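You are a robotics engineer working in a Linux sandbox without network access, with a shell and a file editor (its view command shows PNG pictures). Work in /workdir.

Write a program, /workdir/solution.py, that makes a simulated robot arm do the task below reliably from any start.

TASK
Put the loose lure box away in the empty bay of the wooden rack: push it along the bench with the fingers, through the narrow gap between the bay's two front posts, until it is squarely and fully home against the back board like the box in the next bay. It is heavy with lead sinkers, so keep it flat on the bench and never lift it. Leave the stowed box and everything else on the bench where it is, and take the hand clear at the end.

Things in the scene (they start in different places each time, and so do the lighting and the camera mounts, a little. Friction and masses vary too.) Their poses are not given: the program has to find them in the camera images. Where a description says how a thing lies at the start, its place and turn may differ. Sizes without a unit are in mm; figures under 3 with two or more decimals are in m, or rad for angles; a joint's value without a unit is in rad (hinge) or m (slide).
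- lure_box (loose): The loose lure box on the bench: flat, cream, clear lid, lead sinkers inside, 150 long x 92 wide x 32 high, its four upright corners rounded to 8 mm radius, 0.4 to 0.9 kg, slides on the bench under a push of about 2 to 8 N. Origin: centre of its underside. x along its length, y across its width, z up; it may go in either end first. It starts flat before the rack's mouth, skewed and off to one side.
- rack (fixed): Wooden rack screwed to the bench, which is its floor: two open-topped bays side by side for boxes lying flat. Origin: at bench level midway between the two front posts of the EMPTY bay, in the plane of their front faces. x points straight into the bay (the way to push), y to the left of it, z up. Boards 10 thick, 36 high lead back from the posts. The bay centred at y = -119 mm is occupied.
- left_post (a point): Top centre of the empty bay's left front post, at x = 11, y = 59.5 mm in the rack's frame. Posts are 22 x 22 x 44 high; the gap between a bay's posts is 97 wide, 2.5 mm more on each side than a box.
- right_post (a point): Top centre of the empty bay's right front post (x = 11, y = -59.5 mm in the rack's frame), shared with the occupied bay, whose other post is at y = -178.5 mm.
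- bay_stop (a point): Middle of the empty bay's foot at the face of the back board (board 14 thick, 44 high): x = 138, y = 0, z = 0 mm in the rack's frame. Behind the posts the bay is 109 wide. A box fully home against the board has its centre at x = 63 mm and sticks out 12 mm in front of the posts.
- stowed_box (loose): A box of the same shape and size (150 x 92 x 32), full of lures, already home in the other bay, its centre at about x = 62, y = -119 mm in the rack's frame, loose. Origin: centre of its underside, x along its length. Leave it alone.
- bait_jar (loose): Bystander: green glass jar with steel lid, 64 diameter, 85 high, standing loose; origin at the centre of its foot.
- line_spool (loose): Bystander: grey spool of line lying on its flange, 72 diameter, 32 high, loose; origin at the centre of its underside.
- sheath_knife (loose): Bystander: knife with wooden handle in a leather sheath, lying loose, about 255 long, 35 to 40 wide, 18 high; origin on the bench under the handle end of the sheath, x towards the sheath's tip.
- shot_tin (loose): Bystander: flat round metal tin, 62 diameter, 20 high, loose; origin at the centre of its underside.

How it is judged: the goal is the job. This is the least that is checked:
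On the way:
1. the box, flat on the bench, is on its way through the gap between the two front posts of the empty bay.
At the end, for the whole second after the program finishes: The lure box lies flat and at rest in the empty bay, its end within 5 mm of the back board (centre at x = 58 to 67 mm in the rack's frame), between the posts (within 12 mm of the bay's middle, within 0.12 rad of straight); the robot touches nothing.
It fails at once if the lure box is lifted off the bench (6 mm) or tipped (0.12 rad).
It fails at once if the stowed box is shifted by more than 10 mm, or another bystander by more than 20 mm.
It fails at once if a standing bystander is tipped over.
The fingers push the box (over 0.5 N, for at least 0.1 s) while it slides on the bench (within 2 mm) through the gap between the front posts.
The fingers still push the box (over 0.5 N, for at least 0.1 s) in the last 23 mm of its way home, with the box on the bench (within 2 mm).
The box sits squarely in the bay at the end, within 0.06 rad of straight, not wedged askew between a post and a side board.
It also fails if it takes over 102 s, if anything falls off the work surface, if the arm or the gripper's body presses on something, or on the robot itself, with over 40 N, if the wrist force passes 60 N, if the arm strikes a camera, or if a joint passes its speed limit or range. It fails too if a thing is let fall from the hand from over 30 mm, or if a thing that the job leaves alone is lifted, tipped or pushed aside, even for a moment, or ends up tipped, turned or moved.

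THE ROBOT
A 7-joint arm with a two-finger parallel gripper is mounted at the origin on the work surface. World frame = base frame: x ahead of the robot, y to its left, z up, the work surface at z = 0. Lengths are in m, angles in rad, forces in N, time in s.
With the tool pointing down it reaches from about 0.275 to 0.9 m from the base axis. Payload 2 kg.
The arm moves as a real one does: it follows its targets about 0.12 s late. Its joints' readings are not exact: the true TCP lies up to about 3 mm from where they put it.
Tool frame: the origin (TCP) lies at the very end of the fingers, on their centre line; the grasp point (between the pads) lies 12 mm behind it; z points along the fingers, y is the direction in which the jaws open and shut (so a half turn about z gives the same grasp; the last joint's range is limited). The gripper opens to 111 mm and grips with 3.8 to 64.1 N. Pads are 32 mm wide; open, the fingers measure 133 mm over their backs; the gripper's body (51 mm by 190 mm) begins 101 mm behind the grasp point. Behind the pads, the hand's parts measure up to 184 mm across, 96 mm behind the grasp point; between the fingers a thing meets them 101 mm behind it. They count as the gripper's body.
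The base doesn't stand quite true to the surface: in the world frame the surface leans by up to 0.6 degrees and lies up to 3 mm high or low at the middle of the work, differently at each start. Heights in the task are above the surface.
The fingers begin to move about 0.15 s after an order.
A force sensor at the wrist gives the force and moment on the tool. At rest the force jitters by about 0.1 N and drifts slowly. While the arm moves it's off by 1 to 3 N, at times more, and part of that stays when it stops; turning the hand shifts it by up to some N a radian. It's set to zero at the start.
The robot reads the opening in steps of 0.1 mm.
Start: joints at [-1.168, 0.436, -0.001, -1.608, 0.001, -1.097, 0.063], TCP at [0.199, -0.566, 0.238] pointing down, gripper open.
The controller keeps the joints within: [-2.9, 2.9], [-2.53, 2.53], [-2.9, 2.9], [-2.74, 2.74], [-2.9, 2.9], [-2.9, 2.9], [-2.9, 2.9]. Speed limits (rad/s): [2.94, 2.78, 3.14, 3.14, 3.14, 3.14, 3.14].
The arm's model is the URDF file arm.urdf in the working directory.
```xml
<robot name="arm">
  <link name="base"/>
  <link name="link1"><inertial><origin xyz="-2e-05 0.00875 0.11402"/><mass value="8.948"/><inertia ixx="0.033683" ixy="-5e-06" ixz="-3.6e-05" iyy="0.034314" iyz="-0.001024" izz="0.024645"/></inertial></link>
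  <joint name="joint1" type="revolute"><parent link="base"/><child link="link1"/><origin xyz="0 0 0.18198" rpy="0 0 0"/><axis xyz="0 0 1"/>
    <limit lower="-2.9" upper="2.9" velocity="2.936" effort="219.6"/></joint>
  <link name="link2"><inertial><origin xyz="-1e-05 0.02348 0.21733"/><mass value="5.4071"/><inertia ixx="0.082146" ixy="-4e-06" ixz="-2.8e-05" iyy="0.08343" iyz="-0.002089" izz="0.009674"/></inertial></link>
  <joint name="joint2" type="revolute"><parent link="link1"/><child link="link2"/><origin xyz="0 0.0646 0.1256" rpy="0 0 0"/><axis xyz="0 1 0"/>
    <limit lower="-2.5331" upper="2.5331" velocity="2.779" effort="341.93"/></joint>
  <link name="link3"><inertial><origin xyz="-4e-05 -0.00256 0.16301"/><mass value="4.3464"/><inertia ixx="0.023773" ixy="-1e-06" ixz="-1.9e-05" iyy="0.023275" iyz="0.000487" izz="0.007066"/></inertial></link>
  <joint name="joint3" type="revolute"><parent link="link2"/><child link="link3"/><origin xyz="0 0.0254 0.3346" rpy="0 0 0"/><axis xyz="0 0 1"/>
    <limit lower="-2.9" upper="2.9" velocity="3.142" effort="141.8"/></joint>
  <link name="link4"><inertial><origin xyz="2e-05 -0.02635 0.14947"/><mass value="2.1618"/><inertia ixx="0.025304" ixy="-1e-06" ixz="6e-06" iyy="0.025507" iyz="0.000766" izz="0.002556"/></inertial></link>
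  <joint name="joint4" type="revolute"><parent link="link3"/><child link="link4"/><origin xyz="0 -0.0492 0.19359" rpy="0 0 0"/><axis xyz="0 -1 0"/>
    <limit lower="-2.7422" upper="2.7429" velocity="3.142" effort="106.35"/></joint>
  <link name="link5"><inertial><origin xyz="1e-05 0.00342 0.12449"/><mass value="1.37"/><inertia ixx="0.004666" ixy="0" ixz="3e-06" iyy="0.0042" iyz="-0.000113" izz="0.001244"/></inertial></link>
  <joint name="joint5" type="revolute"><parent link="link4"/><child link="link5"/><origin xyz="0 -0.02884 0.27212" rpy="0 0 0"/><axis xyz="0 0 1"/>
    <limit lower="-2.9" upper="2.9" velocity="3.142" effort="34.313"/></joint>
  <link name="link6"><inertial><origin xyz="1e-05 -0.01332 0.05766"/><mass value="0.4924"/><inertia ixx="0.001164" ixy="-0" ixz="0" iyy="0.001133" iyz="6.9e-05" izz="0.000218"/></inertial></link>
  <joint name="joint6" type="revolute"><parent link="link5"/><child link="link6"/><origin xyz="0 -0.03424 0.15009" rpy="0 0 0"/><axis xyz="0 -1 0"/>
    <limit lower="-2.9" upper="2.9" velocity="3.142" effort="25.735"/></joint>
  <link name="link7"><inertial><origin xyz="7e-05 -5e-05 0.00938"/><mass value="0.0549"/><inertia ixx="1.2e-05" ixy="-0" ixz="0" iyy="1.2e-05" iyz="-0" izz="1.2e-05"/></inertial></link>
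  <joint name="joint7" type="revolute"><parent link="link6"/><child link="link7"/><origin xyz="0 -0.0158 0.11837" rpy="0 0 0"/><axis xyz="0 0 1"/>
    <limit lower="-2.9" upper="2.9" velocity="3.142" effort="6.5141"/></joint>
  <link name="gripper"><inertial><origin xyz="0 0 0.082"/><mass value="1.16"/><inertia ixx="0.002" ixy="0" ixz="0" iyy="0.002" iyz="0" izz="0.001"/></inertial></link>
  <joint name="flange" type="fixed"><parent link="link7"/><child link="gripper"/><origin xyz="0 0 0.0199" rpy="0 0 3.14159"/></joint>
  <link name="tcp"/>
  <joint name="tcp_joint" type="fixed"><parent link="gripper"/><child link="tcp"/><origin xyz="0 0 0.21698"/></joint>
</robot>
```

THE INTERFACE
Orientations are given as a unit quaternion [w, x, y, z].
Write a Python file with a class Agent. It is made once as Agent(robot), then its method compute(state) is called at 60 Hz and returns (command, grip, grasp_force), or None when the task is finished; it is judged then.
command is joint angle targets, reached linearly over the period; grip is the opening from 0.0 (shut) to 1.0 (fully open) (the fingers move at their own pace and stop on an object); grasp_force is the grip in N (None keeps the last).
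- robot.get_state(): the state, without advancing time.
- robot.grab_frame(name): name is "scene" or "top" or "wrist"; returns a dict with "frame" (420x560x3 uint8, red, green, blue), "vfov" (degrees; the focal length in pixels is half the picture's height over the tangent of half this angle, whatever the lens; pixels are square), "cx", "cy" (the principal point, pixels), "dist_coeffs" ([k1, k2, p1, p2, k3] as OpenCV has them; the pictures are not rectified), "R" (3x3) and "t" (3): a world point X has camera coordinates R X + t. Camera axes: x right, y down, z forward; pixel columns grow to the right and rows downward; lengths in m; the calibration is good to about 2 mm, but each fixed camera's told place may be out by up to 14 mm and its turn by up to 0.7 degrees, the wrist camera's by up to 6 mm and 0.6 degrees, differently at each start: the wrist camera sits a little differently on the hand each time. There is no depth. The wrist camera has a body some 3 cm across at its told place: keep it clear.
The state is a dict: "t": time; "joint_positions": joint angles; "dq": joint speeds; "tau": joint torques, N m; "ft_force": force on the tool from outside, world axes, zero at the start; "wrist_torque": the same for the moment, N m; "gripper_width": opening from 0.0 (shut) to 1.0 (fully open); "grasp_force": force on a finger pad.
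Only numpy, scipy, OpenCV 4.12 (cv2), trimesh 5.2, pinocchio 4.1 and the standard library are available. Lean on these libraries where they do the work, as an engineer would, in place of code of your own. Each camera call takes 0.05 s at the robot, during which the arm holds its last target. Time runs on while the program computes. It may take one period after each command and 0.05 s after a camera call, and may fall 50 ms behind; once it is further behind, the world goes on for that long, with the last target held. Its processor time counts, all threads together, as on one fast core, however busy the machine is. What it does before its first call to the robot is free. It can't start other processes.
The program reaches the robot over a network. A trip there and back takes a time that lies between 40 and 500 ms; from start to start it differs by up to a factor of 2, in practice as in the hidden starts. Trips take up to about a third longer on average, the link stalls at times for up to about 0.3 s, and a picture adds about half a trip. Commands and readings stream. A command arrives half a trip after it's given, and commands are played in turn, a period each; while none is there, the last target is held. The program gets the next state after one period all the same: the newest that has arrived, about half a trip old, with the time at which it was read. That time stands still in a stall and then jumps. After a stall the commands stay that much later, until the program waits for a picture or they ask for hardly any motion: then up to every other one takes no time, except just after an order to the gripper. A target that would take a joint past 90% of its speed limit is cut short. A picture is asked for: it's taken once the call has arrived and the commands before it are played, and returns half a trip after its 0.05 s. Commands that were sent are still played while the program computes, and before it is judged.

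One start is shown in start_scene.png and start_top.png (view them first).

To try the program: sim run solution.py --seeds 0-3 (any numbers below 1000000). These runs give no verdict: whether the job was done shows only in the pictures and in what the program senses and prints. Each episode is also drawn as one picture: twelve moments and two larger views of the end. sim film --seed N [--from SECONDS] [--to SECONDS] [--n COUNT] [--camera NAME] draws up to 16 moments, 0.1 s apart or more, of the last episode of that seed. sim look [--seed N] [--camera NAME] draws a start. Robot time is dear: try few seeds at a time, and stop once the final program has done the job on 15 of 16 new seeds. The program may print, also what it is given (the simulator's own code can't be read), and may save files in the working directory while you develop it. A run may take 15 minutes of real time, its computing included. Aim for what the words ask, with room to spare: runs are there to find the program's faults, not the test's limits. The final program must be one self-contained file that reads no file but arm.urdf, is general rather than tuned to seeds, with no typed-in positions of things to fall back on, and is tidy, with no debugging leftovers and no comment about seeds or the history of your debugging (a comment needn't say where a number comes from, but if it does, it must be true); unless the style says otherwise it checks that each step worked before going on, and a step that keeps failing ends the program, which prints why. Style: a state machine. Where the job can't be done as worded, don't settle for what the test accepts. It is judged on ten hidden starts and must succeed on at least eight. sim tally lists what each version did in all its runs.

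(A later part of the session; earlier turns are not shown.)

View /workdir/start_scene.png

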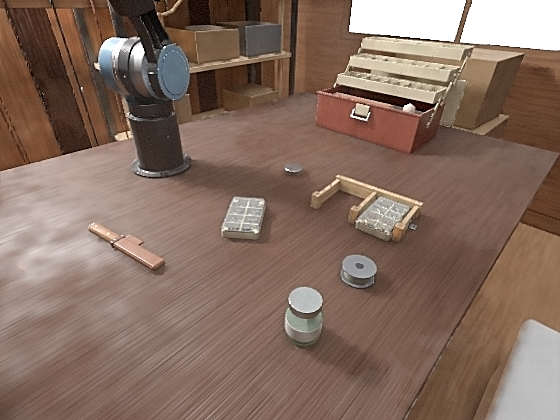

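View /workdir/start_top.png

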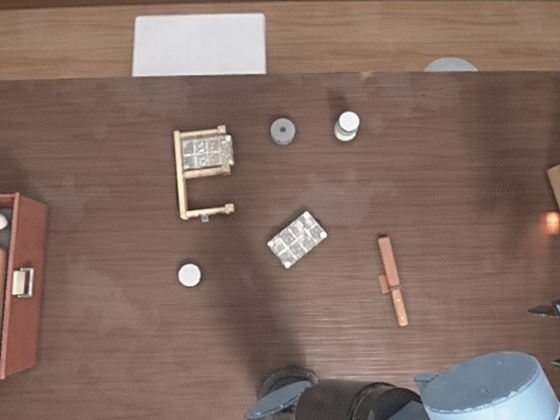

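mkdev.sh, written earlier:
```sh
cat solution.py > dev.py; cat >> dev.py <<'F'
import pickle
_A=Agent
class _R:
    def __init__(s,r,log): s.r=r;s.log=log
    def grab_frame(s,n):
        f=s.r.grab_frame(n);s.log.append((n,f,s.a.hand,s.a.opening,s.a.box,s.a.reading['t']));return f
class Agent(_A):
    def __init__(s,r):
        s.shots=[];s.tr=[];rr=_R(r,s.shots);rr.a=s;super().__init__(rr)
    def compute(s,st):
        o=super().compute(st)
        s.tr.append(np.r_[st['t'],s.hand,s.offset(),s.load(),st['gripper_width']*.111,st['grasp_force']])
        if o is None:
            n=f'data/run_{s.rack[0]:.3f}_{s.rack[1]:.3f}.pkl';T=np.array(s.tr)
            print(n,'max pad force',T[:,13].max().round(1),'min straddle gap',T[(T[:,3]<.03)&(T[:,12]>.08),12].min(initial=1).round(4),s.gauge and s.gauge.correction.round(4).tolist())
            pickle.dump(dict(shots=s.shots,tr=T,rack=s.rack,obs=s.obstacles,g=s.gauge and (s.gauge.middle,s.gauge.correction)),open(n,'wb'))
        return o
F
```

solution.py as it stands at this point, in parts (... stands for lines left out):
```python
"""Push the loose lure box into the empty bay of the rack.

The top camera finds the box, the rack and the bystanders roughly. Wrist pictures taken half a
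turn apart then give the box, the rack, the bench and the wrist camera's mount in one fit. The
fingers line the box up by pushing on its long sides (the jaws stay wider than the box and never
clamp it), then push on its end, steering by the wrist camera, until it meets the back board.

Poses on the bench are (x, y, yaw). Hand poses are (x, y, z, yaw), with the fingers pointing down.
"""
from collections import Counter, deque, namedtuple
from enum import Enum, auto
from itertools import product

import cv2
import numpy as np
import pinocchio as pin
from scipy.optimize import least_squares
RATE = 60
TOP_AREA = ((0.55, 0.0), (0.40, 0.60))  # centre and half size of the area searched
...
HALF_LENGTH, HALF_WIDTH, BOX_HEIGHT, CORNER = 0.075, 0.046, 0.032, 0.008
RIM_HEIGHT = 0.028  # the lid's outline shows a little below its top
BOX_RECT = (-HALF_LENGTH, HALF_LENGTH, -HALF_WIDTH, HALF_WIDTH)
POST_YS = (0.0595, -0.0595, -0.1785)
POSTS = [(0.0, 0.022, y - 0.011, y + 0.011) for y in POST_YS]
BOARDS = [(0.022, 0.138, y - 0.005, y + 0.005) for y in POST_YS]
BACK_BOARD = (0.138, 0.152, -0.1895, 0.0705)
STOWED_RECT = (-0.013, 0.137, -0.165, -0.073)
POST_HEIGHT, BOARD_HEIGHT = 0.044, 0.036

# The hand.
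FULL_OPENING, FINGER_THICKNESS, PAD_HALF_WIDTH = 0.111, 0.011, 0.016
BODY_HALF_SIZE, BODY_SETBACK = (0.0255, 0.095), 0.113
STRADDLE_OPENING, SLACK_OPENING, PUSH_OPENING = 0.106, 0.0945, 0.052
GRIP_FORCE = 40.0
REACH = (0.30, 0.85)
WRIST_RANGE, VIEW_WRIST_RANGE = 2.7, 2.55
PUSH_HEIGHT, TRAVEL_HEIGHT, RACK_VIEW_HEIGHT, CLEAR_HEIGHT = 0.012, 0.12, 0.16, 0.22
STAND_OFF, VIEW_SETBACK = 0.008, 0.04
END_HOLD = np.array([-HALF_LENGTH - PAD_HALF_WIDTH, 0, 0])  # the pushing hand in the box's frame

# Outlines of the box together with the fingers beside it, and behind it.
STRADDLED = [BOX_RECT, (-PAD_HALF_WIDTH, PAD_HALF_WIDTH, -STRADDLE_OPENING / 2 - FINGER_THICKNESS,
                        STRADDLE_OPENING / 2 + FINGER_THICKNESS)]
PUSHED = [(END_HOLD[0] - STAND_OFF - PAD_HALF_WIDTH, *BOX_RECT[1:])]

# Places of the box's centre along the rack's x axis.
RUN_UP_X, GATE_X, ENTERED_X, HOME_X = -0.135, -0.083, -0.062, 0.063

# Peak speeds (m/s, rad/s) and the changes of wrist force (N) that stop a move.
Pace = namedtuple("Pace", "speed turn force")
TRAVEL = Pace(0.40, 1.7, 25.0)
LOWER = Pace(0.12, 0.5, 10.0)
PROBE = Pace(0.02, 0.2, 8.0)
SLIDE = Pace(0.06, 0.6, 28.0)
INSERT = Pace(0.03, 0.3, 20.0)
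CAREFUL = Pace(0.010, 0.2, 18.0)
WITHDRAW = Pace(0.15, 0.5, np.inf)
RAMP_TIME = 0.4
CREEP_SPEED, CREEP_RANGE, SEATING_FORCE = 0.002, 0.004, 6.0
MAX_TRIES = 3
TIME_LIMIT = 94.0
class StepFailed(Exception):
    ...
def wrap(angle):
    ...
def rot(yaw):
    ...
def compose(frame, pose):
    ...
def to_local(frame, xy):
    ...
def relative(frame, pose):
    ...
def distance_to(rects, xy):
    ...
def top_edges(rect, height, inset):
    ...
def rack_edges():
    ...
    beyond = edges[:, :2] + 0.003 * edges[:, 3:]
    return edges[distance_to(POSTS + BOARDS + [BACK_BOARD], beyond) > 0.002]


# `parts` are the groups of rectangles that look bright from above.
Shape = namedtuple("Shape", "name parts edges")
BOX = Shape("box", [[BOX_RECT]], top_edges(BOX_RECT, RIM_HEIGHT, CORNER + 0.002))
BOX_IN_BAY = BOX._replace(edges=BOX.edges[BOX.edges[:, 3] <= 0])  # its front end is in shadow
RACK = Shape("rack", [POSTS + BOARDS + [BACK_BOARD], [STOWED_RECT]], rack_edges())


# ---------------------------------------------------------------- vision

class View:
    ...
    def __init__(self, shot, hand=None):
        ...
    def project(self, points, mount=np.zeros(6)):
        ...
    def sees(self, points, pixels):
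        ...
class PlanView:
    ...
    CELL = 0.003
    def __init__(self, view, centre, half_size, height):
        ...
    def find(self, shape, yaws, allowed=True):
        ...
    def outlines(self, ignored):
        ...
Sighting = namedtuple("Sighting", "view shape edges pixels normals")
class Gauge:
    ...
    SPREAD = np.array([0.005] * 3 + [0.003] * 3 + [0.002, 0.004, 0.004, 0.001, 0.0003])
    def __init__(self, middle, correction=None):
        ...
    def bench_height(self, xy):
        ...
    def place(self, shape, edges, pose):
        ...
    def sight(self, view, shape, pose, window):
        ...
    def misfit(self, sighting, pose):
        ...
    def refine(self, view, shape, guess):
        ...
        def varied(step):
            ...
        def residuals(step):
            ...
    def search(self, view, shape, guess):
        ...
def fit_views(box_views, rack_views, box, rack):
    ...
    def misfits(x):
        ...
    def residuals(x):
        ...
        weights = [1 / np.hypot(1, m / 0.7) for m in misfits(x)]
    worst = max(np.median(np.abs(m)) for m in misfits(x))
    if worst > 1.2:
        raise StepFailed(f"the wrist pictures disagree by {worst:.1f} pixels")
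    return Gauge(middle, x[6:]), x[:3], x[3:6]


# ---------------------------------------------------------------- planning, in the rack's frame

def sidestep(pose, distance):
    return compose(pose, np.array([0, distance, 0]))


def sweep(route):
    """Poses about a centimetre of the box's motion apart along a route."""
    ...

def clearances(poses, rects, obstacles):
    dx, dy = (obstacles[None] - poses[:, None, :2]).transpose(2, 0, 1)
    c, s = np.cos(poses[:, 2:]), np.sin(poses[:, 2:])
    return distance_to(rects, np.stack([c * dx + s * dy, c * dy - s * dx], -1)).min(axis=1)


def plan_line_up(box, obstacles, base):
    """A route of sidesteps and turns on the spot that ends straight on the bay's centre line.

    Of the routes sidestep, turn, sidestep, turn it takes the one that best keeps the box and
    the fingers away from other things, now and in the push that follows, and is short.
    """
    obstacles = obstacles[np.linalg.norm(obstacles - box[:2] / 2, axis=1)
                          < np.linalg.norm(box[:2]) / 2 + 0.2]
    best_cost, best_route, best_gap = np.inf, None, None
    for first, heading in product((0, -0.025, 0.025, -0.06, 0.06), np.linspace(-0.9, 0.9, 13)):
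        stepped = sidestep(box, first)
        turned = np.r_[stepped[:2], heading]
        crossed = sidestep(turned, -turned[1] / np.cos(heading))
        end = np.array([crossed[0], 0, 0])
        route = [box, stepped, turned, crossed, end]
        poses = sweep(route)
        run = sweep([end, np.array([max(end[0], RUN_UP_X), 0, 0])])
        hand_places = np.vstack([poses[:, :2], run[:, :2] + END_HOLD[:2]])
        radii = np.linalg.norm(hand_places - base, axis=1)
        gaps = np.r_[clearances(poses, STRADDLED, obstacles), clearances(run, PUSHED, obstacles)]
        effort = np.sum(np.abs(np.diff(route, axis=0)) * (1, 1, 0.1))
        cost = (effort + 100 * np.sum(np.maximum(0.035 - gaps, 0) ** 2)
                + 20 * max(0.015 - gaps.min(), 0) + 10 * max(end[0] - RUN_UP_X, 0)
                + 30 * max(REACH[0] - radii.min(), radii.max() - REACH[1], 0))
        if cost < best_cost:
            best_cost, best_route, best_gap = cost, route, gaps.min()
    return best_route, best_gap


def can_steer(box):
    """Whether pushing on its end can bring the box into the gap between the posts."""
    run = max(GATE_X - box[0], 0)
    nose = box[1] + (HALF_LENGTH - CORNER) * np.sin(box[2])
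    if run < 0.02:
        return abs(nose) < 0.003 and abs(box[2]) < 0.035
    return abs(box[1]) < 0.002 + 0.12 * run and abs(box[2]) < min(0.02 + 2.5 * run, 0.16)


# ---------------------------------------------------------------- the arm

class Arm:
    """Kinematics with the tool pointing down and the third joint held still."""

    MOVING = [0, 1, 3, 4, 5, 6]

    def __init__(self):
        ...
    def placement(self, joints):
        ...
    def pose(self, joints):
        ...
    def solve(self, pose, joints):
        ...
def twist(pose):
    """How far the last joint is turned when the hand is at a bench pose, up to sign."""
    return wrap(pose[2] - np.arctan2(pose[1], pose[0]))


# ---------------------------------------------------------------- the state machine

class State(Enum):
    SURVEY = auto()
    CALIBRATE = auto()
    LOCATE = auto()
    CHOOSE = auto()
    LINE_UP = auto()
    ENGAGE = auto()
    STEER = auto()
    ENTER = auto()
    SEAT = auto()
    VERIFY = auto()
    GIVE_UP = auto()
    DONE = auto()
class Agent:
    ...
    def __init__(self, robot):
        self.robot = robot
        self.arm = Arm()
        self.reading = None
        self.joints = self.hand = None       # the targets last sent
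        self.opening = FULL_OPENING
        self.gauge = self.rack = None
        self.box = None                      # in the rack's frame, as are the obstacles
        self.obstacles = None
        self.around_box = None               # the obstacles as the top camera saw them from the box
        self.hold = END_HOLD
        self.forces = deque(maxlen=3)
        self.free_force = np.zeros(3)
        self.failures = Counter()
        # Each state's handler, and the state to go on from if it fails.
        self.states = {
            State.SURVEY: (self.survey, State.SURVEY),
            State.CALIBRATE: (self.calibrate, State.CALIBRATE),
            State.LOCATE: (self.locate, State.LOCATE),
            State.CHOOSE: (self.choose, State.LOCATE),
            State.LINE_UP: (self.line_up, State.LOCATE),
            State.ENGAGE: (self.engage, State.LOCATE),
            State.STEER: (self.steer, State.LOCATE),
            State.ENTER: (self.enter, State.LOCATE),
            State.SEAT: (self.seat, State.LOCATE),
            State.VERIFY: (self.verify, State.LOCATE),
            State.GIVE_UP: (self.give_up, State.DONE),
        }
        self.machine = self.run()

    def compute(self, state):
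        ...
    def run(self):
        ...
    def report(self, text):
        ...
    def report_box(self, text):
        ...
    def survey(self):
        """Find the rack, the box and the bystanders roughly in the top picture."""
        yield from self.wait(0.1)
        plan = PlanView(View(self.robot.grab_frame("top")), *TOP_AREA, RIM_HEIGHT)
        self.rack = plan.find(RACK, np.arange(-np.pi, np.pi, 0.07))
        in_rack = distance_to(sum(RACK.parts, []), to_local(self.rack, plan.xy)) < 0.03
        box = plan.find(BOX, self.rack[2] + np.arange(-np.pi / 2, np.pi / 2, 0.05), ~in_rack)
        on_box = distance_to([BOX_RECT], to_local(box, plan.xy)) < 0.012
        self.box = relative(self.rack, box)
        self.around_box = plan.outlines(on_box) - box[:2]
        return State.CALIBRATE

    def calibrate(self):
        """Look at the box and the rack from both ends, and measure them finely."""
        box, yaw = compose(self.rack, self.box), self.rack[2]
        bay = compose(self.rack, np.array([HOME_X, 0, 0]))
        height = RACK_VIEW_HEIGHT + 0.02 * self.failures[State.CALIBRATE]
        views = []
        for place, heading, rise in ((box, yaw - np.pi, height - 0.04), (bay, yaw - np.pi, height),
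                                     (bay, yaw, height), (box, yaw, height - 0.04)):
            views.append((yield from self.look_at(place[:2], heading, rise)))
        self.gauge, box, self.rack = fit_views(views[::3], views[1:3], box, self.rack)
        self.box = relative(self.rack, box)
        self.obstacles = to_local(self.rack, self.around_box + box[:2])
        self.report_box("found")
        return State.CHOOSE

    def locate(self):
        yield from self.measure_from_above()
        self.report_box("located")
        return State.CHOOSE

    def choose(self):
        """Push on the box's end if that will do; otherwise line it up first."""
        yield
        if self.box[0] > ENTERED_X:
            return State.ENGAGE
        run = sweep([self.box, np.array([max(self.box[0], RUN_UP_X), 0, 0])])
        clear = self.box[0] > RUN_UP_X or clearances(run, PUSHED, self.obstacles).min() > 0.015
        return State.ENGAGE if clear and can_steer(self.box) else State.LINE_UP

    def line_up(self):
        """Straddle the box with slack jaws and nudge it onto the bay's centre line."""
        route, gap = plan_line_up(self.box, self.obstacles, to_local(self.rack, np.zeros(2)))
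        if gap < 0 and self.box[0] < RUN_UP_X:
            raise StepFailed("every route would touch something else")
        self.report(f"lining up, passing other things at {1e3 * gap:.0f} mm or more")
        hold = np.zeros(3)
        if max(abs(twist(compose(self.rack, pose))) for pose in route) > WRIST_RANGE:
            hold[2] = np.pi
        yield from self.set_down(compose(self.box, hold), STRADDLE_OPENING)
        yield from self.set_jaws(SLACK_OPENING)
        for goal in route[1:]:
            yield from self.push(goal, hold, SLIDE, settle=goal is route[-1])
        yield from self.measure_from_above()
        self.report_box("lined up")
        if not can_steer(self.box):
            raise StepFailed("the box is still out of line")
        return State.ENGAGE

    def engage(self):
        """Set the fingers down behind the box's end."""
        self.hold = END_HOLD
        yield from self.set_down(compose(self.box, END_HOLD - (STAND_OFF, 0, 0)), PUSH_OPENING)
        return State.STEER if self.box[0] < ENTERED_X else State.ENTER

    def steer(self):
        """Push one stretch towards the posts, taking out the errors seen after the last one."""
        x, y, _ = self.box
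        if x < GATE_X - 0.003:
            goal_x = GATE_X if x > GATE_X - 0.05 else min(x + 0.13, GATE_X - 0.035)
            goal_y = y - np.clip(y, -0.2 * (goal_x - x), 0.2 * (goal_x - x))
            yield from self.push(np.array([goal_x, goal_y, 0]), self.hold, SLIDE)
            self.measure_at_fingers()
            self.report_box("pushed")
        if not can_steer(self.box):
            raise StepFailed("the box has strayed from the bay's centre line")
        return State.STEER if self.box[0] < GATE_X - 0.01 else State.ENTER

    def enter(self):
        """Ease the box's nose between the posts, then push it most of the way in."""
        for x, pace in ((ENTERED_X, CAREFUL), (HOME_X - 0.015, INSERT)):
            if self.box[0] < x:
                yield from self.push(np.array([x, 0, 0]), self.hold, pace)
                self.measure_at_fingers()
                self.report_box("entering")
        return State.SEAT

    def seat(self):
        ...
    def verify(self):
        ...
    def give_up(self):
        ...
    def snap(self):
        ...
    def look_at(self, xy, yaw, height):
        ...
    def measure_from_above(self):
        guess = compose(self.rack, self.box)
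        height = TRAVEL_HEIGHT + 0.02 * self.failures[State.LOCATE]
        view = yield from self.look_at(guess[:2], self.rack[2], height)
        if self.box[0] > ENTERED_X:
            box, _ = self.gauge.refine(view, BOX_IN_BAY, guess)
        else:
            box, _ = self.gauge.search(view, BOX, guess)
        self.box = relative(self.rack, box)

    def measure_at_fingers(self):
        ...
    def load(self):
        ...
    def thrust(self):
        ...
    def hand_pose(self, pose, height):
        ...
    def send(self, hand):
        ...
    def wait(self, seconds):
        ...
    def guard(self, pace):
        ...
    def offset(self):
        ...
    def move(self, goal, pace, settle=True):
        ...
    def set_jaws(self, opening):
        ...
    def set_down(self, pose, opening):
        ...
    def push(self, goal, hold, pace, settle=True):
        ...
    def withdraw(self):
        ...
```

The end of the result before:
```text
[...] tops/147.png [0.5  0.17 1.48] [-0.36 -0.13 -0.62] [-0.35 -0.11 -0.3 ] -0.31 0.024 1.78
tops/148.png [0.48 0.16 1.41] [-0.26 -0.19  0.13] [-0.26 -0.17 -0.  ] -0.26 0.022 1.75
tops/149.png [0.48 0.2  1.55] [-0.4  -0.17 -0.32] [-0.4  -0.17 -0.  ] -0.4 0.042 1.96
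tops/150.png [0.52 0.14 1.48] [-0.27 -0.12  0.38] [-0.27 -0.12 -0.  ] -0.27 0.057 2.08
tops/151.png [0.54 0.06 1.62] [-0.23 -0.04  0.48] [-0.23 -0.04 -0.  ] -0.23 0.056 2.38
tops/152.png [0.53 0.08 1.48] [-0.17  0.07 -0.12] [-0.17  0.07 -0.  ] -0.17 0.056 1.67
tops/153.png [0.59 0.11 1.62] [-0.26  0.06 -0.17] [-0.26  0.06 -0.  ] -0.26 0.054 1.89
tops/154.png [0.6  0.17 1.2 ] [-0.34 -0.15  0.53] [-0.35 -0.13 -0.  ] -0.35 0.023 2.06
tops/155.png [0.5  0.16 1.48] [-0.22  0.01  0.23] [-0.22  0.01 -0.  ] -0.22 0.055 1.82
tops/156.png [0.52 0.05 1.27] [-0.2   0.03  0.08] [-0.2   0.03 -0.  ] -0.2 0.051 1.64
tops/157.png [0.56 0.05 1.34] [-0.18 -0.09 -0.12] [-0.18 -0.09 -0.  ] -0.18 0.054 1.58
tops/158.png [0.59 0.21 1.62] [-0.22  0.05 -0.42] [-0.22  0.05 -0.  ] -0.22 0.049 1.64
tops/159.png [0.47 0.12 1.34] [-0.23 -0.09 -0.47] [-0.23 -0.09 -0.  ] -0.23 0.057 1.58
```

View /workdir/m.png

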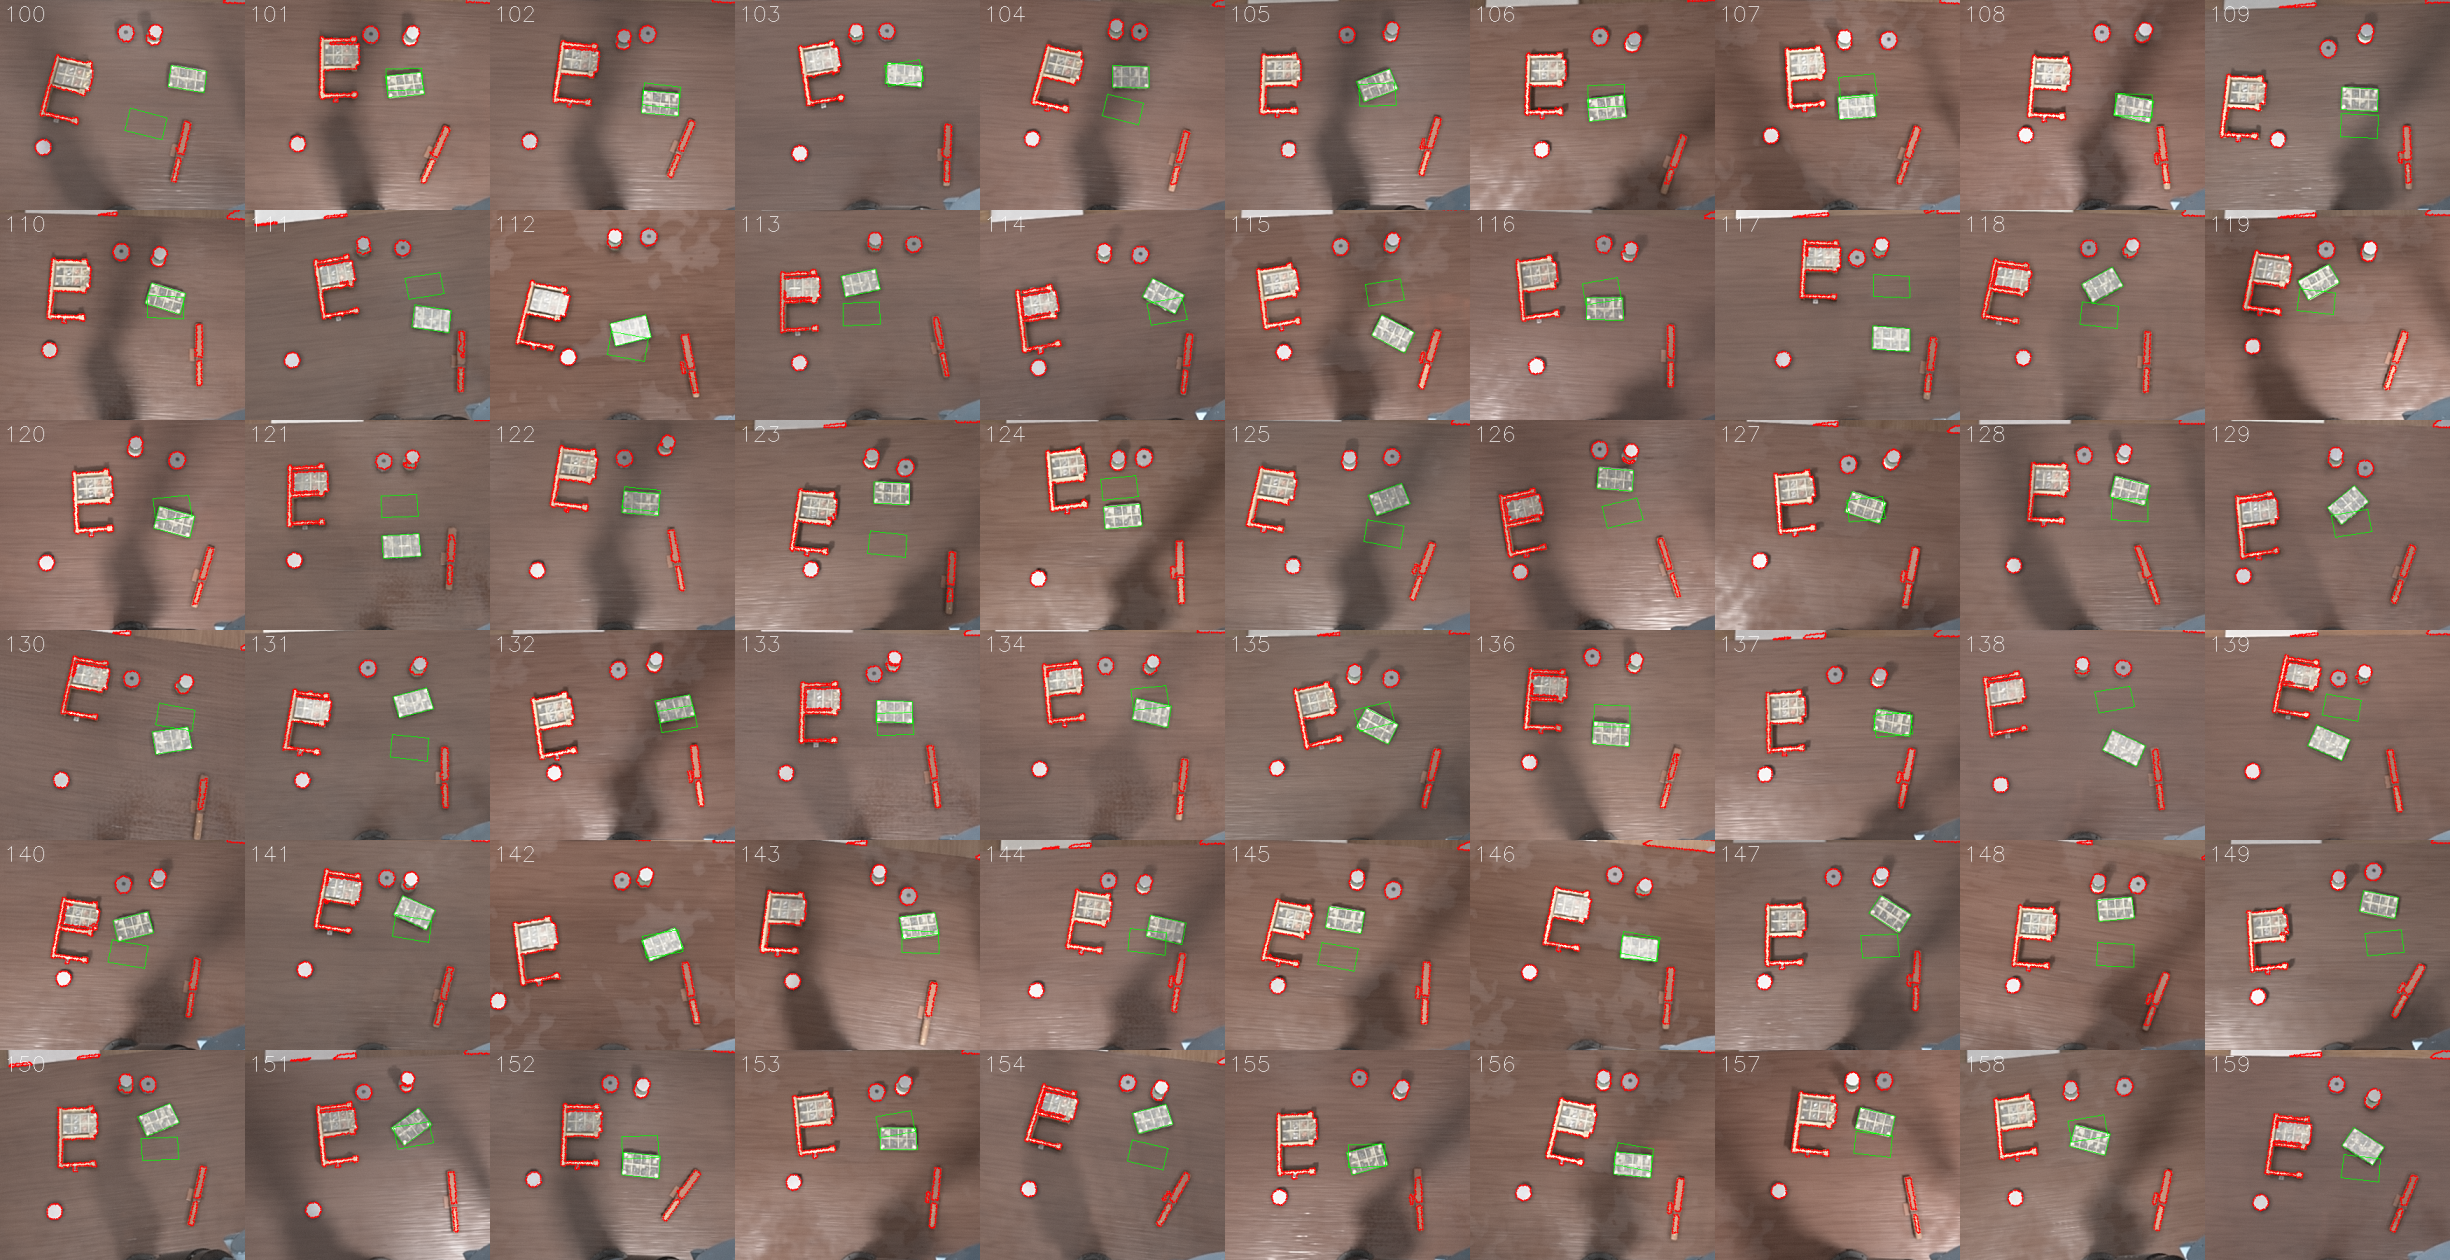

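```bash
cd /workdir; python3 -c "
import cv2,numpy as np
im=[cv2.resize(cv2.imread(f'tops/{i}.png')[y:y+190,x:x+280],None,fx=3.2,fy=3.2,interpolation=cv2.INTER_CUBIC) for i,x,y in ((109,110,150),(112,110,160),(124,150,90),(139,150,90))]
cv2.imwrite('m.png',np.vstack([np.hstack(im[:2]),np.hstack(im[2:])]))"
```

View /workdir/m.png

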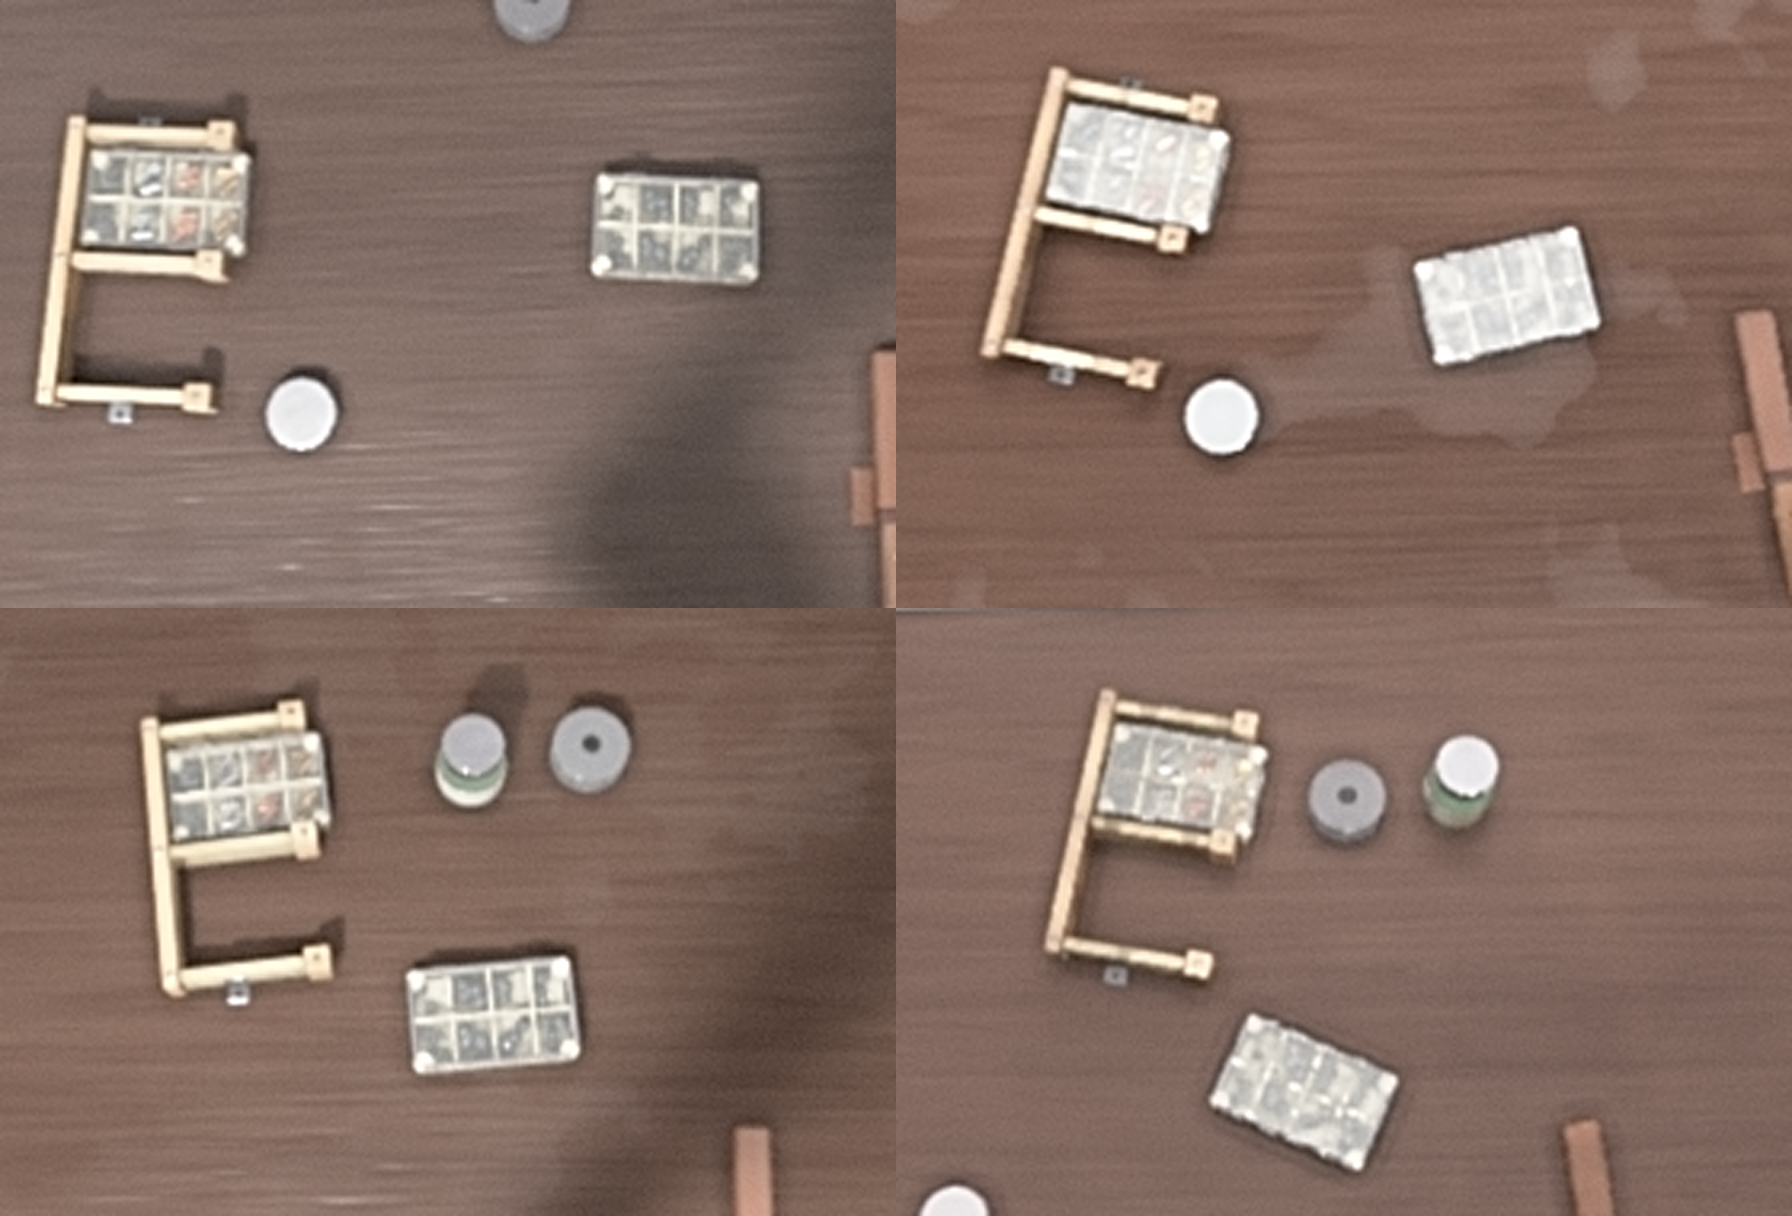

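```bash
cd /workdir; python3 - <<'E'
s=open('solution.py').read()
def rep(a,b):
    global s
    assert a in s,a
    s=s.replace(a,b)
rep("POST_HEIGHT, BOARD_HEIGHT = 0.044, 0.036\n","POST_HEIGHT, BOARD_HEIGHT, POST_X = 0.044, 0.036, 0.011\nRACK_MIDDLE = np.array([0.075, -0.06, 0])\n")
rep("RUN_UP_X, GATE_X, ENTERED_X, HOME_X = -0.135, -0.083, -0.062, 0.063\n","""RUN_UP_X, GATE_X, ENTERED_X, HOME_X = -0.135, -0.083, -0.062, 0.063
STRAIGHTEN_XS = (-0.012, 0.008, 0.028, 0.048)

# Angles at which the box still fits between the posts, and how far the obstacle map may be out.
SLANTS = (0, 0.04, -0.04, 0.08, -0.08, 0.12, -0.12)
MAP_ERROR = 0.005
""")
rep('''def plan_line_up(box, obstacles, base):
    """A route of sidesteps and turns on the spot that ends straight on the bay's centre line.
''','''def lane(x, slant):
    """The box's pose at `x` on its way in. Its axis runs through the middle of the gap, at the
    angle `slant` at first, and straightens inside the bay."""
    yaw = np.interp(x, (STRAIGHTEN_XS[0], STRAIGHTEN_XS[-1]), (slant, 0))
    return np.array([x, np.tan(yaw) * (x - POST_X), yaw])


def choose_slant(bystanders):
    """Come in straight unless something lies close to the bay's mouth: (slant, clearance)."""
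    xs = np.arange(RUN_UP_X, HOME_X, 0.005)
    outline = [BOX_RECT, END_FINGERS]
    gaps = [clearances(np.array([lane(x, slant) for x in xs]), outline, bystanders).min()
            for slant in SLANTS]
    best = np.argmax(np.minimum(gaps, 2 * MAP_ERROR))
    return SLANTS[best], gaps[best]


def plan_line_up(box, slant, obstacles, base):
    """A route of sidesteps and turns on the spot that ends on the lane: (route, clearance).
''')
rep("np.linspace(-0.9, 0.9, 13)):","slant + np.linspace(-0.9, 0.9, 13)):")
rep('''        crossed = sidestep(turned, -turned[1] / np.cos(heading))
        end = np.array([crossed[0], 0, 0])
''','''        _, across, skew = relative(lane(RUN_UP_X, slant), turned)
        crossed = sidestep(turned, -across / np.cos(skew))
        end = np.r_[crossed[:2], slant]
''')
rep("sweep([end, np.array([max(end[0], RUN_UP_X), 0, 0])])","sweep([end, lane(max(end[0], RUN_UP_X), slant)])")
rep("sweep([self.box, np.array([max(self.box[0], RUN_UP_X), 0, 0])])","sweep([self.box, lane(max(self.box[0], RUN_UP_X), self.slant)])")
a=s.index("def can_steer");b=s.index("# ---------------------------------------------------------------- the arm")
s=s[:a]+'''def can_steer(box, slant):
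    """Whether pushing on its end can bring the box into the gap between the posts."""
    run = max(GATE_X - box[0], 0)
    _, across, skew = relative(lane(box[0], slant), box)
    if run < 0.02:
        return abs(across + (HALF_LENGTH - CORNER) * skew) < 0.003 and abs(skew) < 0.035
    return abs(across) < 0.002 + 0.12 * run and abs(skew) < min(0.02 + 2.5 * run, 0.16)


def in_bay(box):
    """Whether the box's nose is between the posts or beyond them."""
    return box[0] > ENTERED_X and abs(box[1]) < 0.025


'''+s[b:]
rep("PUSHED = [(END_HOLD[0] - STAND_OFF - PAD_HALF_WIDTH, *BOX_RECT[1:])]","""END_FINGERS = (END_HOLD[0] - PAD_HALF_WIDTH, -HALF_LENGTH, -PUSH_OPENING / 2 - FINGER_THICKNESS,
               PUSH_OPENING / 2 + FINGER_THICKNESS)
PUSHED = [BOX_RECT, (END_FINGERS[0] - STAND_OFF, *END_FINGERS[1:])]""")
rep('''        self.around_box = None               # the obstacles as the top camera saw them from the box
''','''        self.top_map = None                  # outlines and landmarks as the top camera saw them
        self.slant = 0.0
''')
rep('''        self.around_box = plan.outlines(on_box) - box[:2]
''','''        self.top_map = plan.outlines(on_box), landmarks(box, self.rack)
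''')
rep("        in_rack = distance_to(sum(RACK.parts, []), to_local","        in_rack = distance_to(RACK_RECTS, to_local")
rep("BOX_IN_BAY =","RACK_RECTS = POSTS + BOARDS + [BACK_BOARD, STOWED_RECT]\nBOX_IN_BAY =") if False else None
rep("STOWED_RECT = (-0.013, 0.137, -0.165, -0.073)\n","STOWED_RECT = (-0.013, 0.137, -0.165, -0.073)\nRACK_RECTS = POSTS + BOARDS + [BACK_BOARD, STOWED_RECT]\n")
rep('''        self.obstacles = to_local(self.rack, self.around_box + box[:2])
        self.report_box("found")
        return State.CHOOSE
''','''        self.report_box("found")
        return State.MAP

    def map_obstacles(self):
        """Place the bystanders in the rack's frame, and choose the lane that passes them."""
        yield
        outlines, seen = self.top_map
        shifts = landmarks(compose(self.rack, self.box), self.rack) - seen
        weights = 1 / np.sum((outlines[:, None] - seen) ** 2 + 1e-6, axis=-1)
        outlines = to_local(self.rack, outlines + weights @ shifts / weights.sum(1, keepdims=True))
        bystanders = outlines[distance_to(RACK_RECTS, outlines) > 0.018]
        if len(bystanders):
            self.slant, gap = choose_slant(bystanders)
            if gap < -MAP_ERROR:
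                raise StepFailed("something blocks the bay's mouth, and it is not to be moved")
            self.report(f"coming in at {self.slant:.2f} rad, {1e3 * gap:.0f} mm from a bystander")
        self.obstacles = np.vstack([bystanders] + [top_edges(r, 0, 0)[::2, :2] for r in RACK_RECTS])
        return State.CHOOSE
''')
rep("    LOCATE = auto()\n","    MAP = auto()\n    LOCATE = auto()\n")
rep("            State.LOCATE: (self","            State.MAP: (self.map_obstacles, State.GIVE_UP),\n            State.LOCATE: (self")
rep("def sidestep(pose",'''def landmarks(box, rack):
    """Two points that tie the top picture to the wrist camera's measurements."""
    return np.array([box[:2], compose(rack, RACK_MIDDLE)[:2]])


def sidestep(pose''')
rep("        if self.box[0] > ENTERED_X:\n            return State.ENGAGE","        if in_bay(self.box):\n            return State.ENGAGE")
rep("        if self.box[0] > ENTERED_X:\n            box, _","        if in_bay(self.box):\n            box, _")
rep("return State.STEER if self.box[0] < ENTERED_X else State.ENTER","return State.ENTER if in_bay(self.box) else State.STEER")
s=s.replace("can_steer(self.box)","can_steer(self.box, self.slant)")
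rep("        route, gap = plan_line_up(self.box, self.obstacles, to_local(self.rack, np.zeros(2)))\n        if gap < 0 and self.box[0] < RUN_UP_X:","        base = to_local(self.rack, np.zeros(2))\n        route, gap = plan_line_up(self.box, self.slant, self.obstacles, base)\n        if gap < -MAP_ERROR:")
rep('''            goal_y = y - np.clip(y, -0.2 * (goal_x - x), 0.2 * (goal_x - x))
            yield from self.push(np.array([goal_x, goal_y, 0]), self.hold, SLIDE)
''','''            error, most = y - lane(x, self.slant)[1], 0.2 * (goal_x - x)
            goal = sidestep(lane(goal_x, self.slant), error - np.clip(error, -most, most))
            yield from self.push(goal, self.hold, SLIDE)
''')
rep('''        for x, pace in ((ENTERED_X, CAREFUL), (HOME_X - 0.015, INSERT)):
            if self.box[0] < x:
                yield from self.push(np.array([x, 0, 0]), self.hold, pace)
                self.measure_at_fingers()
''','''        for stops, pace in (((ENTERED_X,), CAREFUL), (STRAIGHTEN_XS, INSERT)):
            stops = [x for x in stops if x > self.box[0]]
            for x in stops:
                yield from self.push(lane(x, self.slant), self.hold, pace, settle=x == stops[-1])
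            if stops:
                self.measure_at_fingers()
''')
rep("onto the bay's centre line","onto the lane");rep("from the bay's centre line","from the lane")
rep("# ---------------------------------------------------------------- planning, in the rack's frame","# ---------------------------------------------------------------- planning")
rep("Poses on the bench are (x, y, yaw).","Poses on the bench are (x, y, yaw); planning is done in the rack's frame.\n")
s=s.replace("\n Hand poses","\nHand poses")
open('solution.py','w').write(s)
E
sh mkdev.sh; sim run dev.py --seeds 109,112,124,139,144
```

```text
seed 109: ran (54.47 s, 1.55 s of it while the program computed)
  peaks (forces smoothed over 0.04 s; joint_speed as a share of its limit): {'wrist_N': 8.84, 'joint_speed': 0.56}
  printed:
     11.5 s  found: box at x -406.2 mm, y -116.2 mm, -0.013 rad
     12.2 s  coming in at 0.12 rad, -0 mm from a bystander
     12.2 s  lining up, passing other things at 3 mm or more
     22.0 s  lined up: box at x -405.2 mm, y -50.0 mm, 0.049 rad
     29.1 s  pushed: box at x -274.7 mm, y -35.8 mm, 0.113 rad
     32.3 s  pushed: box at x -144.4 mm, y -19.7 mm, 0.116 rad
     33.6 s  pushed: box at x -118.0 mm, y -15.7 mm, 0.116 rad
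     35.0 s  pushed: box at x -82.7 mm, y -11.6 mm, 0.116 rad
     37.9 s  entering: box at x -62.2 mm, y -8.2 mm, 0.132 rad
     43.7 s  entering: box at x 48.2 mm, y -0.3 mm, -0.011 rad
     48.9 s  felt the back board with 8 N
     51.5 s  checked: box at x 64.2 mm, y 0.7 mm, -0.009 rad
     53.1 s  the box is home and the hand is clear
    data/run_0.452_0.298.pkl max pad force 4.3 min straddle gap 0.0945 [0.007, 0.0043, 0.0004, 0.0067, -0.0003, 0.0003, -0.0002, 0.0025, -0.0016, -0.0002, -0.0]
seed 112: ran (49.81 s, 1.61 s of it while the program computed)
  peaks (forces smoothed over 0.04 s; joint_speed as a share of its limit): {'wrist_N': 9.62, 'joint_speed': 0.55}
  printed:
     11.1 s  found: box at x -286.7 mm, y -66.8 mm, 0.415 rad
     11.7 s  coming in at 0.12 rad, 11 mm from a bystander
     11.7 s  lining up, passing other things at 14 mm or more
     20.8 s  lined up: box at x -286.2 mm, y -37.4 mm, 0.127 rad
     27.9 s  pushed: box at x -156.0 mm, y -20.1 mm, 0.127 rad
     29.4 s  pushed: box at x -118.1 mm, y -14.8 mm, 0.128 rad
     31.0 s  pushed: box at x -83.3 mm, y -10.4 mm, 0.126 rad
     33.9 s  entering: box at x -62.1 mm, y -8.1 mm, 0.125 rad
     39.7 s  entering: box at x 48.3 mm, y 0.9 mm, -0.000 rad
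     44.3 s  felt the back board with 8 N
     46.9 s  checked: box at x 63.3 mm, y 1.6 mm, 0.002 rad
     48.4 s  the box is home and the hand is clear
    data/run_0.413_0.256.pkl max pad force 4.3 min straddle gap 0.0945 [0.002, -0.0006, -0.0007, 0.0047, -0.0018, 0.0031, -0.0015, 0.0037, 0.0034, -0.0001, -0.0]
seed 124: ran (46.35 s, 1.57 s of it while the program computed)
  peaks (forces smoothed over 0.04 s; joint_speed as a share of its limit): {'wrist_N': 8.86, 'joint_speed': 0.56}
  printed:
     10.1 s  found: box at x -140.2 mm, y 126.0 mm, -0.032 rad
     10.8 s  coming in at 0.00 rad, 24 mm from a bystander
     10.8 s  lining up, passing other things at 6 mm or more
     20.9 s  lined up: box at x -138.6 mm, y 1.7 mm, 0.008 rad
     26.2 s  pushed: box at x -118.1 mm, y 1.0 mm, 0.008 rad
     27.6 s  pushed: box at x -82.7 mm, y 0.6 mm, 0.009 rad
     30.4 s  entering: box at x -62.5 mm, y 0.9 mm, 0.007 rad
     36.0 s  entering: box at x 48.2 mm, y 1.0 mm, 0.010 rad
     40.8 s  felt the back board with 8 N
     43.4 s  checked: box at x 63.5 mm, y 0.8 mm, 0.004 rad
     45.0 s  the box is home and the hand is clear
    data/run_0.644_0.105.pkl max pad force 4.2 min straddle gap 0.0945 [0.0041, -0.0011, -0.0006, 0.002, 0.0021, 0.0058, -0.0022, -0.0047, 0.0063, -0.0, -0.0005]
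seed 139: ran (48.98 s, 1.52 s of it while the program computed)
  peaks (forces smoothed over 0.04 s; joint_speed as a share of its limit): {'wrist_N': 8.08, 'joint_speed': 0.56}
  printed:
     10.5 s  found: box at x -103.4 mm, y 154.3 mm, -0.241 rad
     11.1 s  coming in at 0.00 rad, 42 mm from a bystander
     11.2 s  lining up, passing other things at 28 mm or more
     23.4 s  lined up: box at x -132.4 mm, y 0.2 mm, -0.080 rad
     29.5 s  pushed: box at x -83.0 mm, y 0.0 mm, 0.000 rad
     32.4 s  entering: box at x -62.0 mm, y -0.0 mm, -0.000 rad
     38.1 s  entering: box at x 48.3 mm, y 0.2 mm, 0.002 rad
     43.2 s  felt the back board with 7 N
     45.9 s  checked: box at x 64.4 mm, y 0.2 mm, 0.001 rad
     47.5 s  the box is home and the hand is clear
    data/run_0.649_0.082.pkl max pad force 4.0 min straddle gap 0.0945 [-0.0012, 0.0083, 0.0022, -0.0011, 0.0022, 0.0014, -0.0004, -0.0006, 0.0053, -0.0003, -0.0006]
seed 144: ran (50.14 s, 2.1 s of it while the program computed)
  peaks (forces smoothed over 0.04 s; joint_speed as a share of its limit): {'wrist_N': 9.33, 'joint_speed': 0.56}
  printed:
     10.9 s  found: box at x -254.9 mm, y -76.3 mm, -0.090 rad
     11.5 s  coming in at 0.00 rad, 38 mm from a bystander
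     11.5 s  lining up, passing other things at 24 mm or more
     24.3 s  lined up: box at x -179.1 mm, y -0.3 mm, -0.089 rad
     30.3 s  pushed: box at x -118.0 mm, y -0.8 mm, -0.004 rad
     31.7 s  pushed: box at x -83.0 mm, y -0.2 mm, -0.001 rad
     34.5 s  entering: box at x -62.0 mm, y -0.2 mm, -0.002 rad
     40.2 s  entering: box at x 48.2 mm, y -0.3 mm, -0.007 rad
     44.6 s  felt the back board with 8 N
     47.2 s  checked: box at x 63.5 mm, y 0.1 mm, -0.004 rad
     48.7 s  the box is home and the hand is clear
    data/run_0.540_0.010.pkl max pad force 4.7 min straddle gap 0.0945 [0.0053, 0.0041, 0.0013, -0.0003, -0.0022, 0.0043, -0.0021, 0.0027, 0.0097, 0.0002, -0.0001]
seed 109 drawn, picture: /workdir/pics/film_16_109.png
seed 112 drawn, picture: /workdir/pics/film_16_112.png
seed 124 drawn, picture: /workdir/pics/film_16_124.png
seed 139 drawn, picture: /workdir/pics/film_16_139.png
seed 144 drawn, picture: /workdir/pics/film_16_144.png
5 run
```

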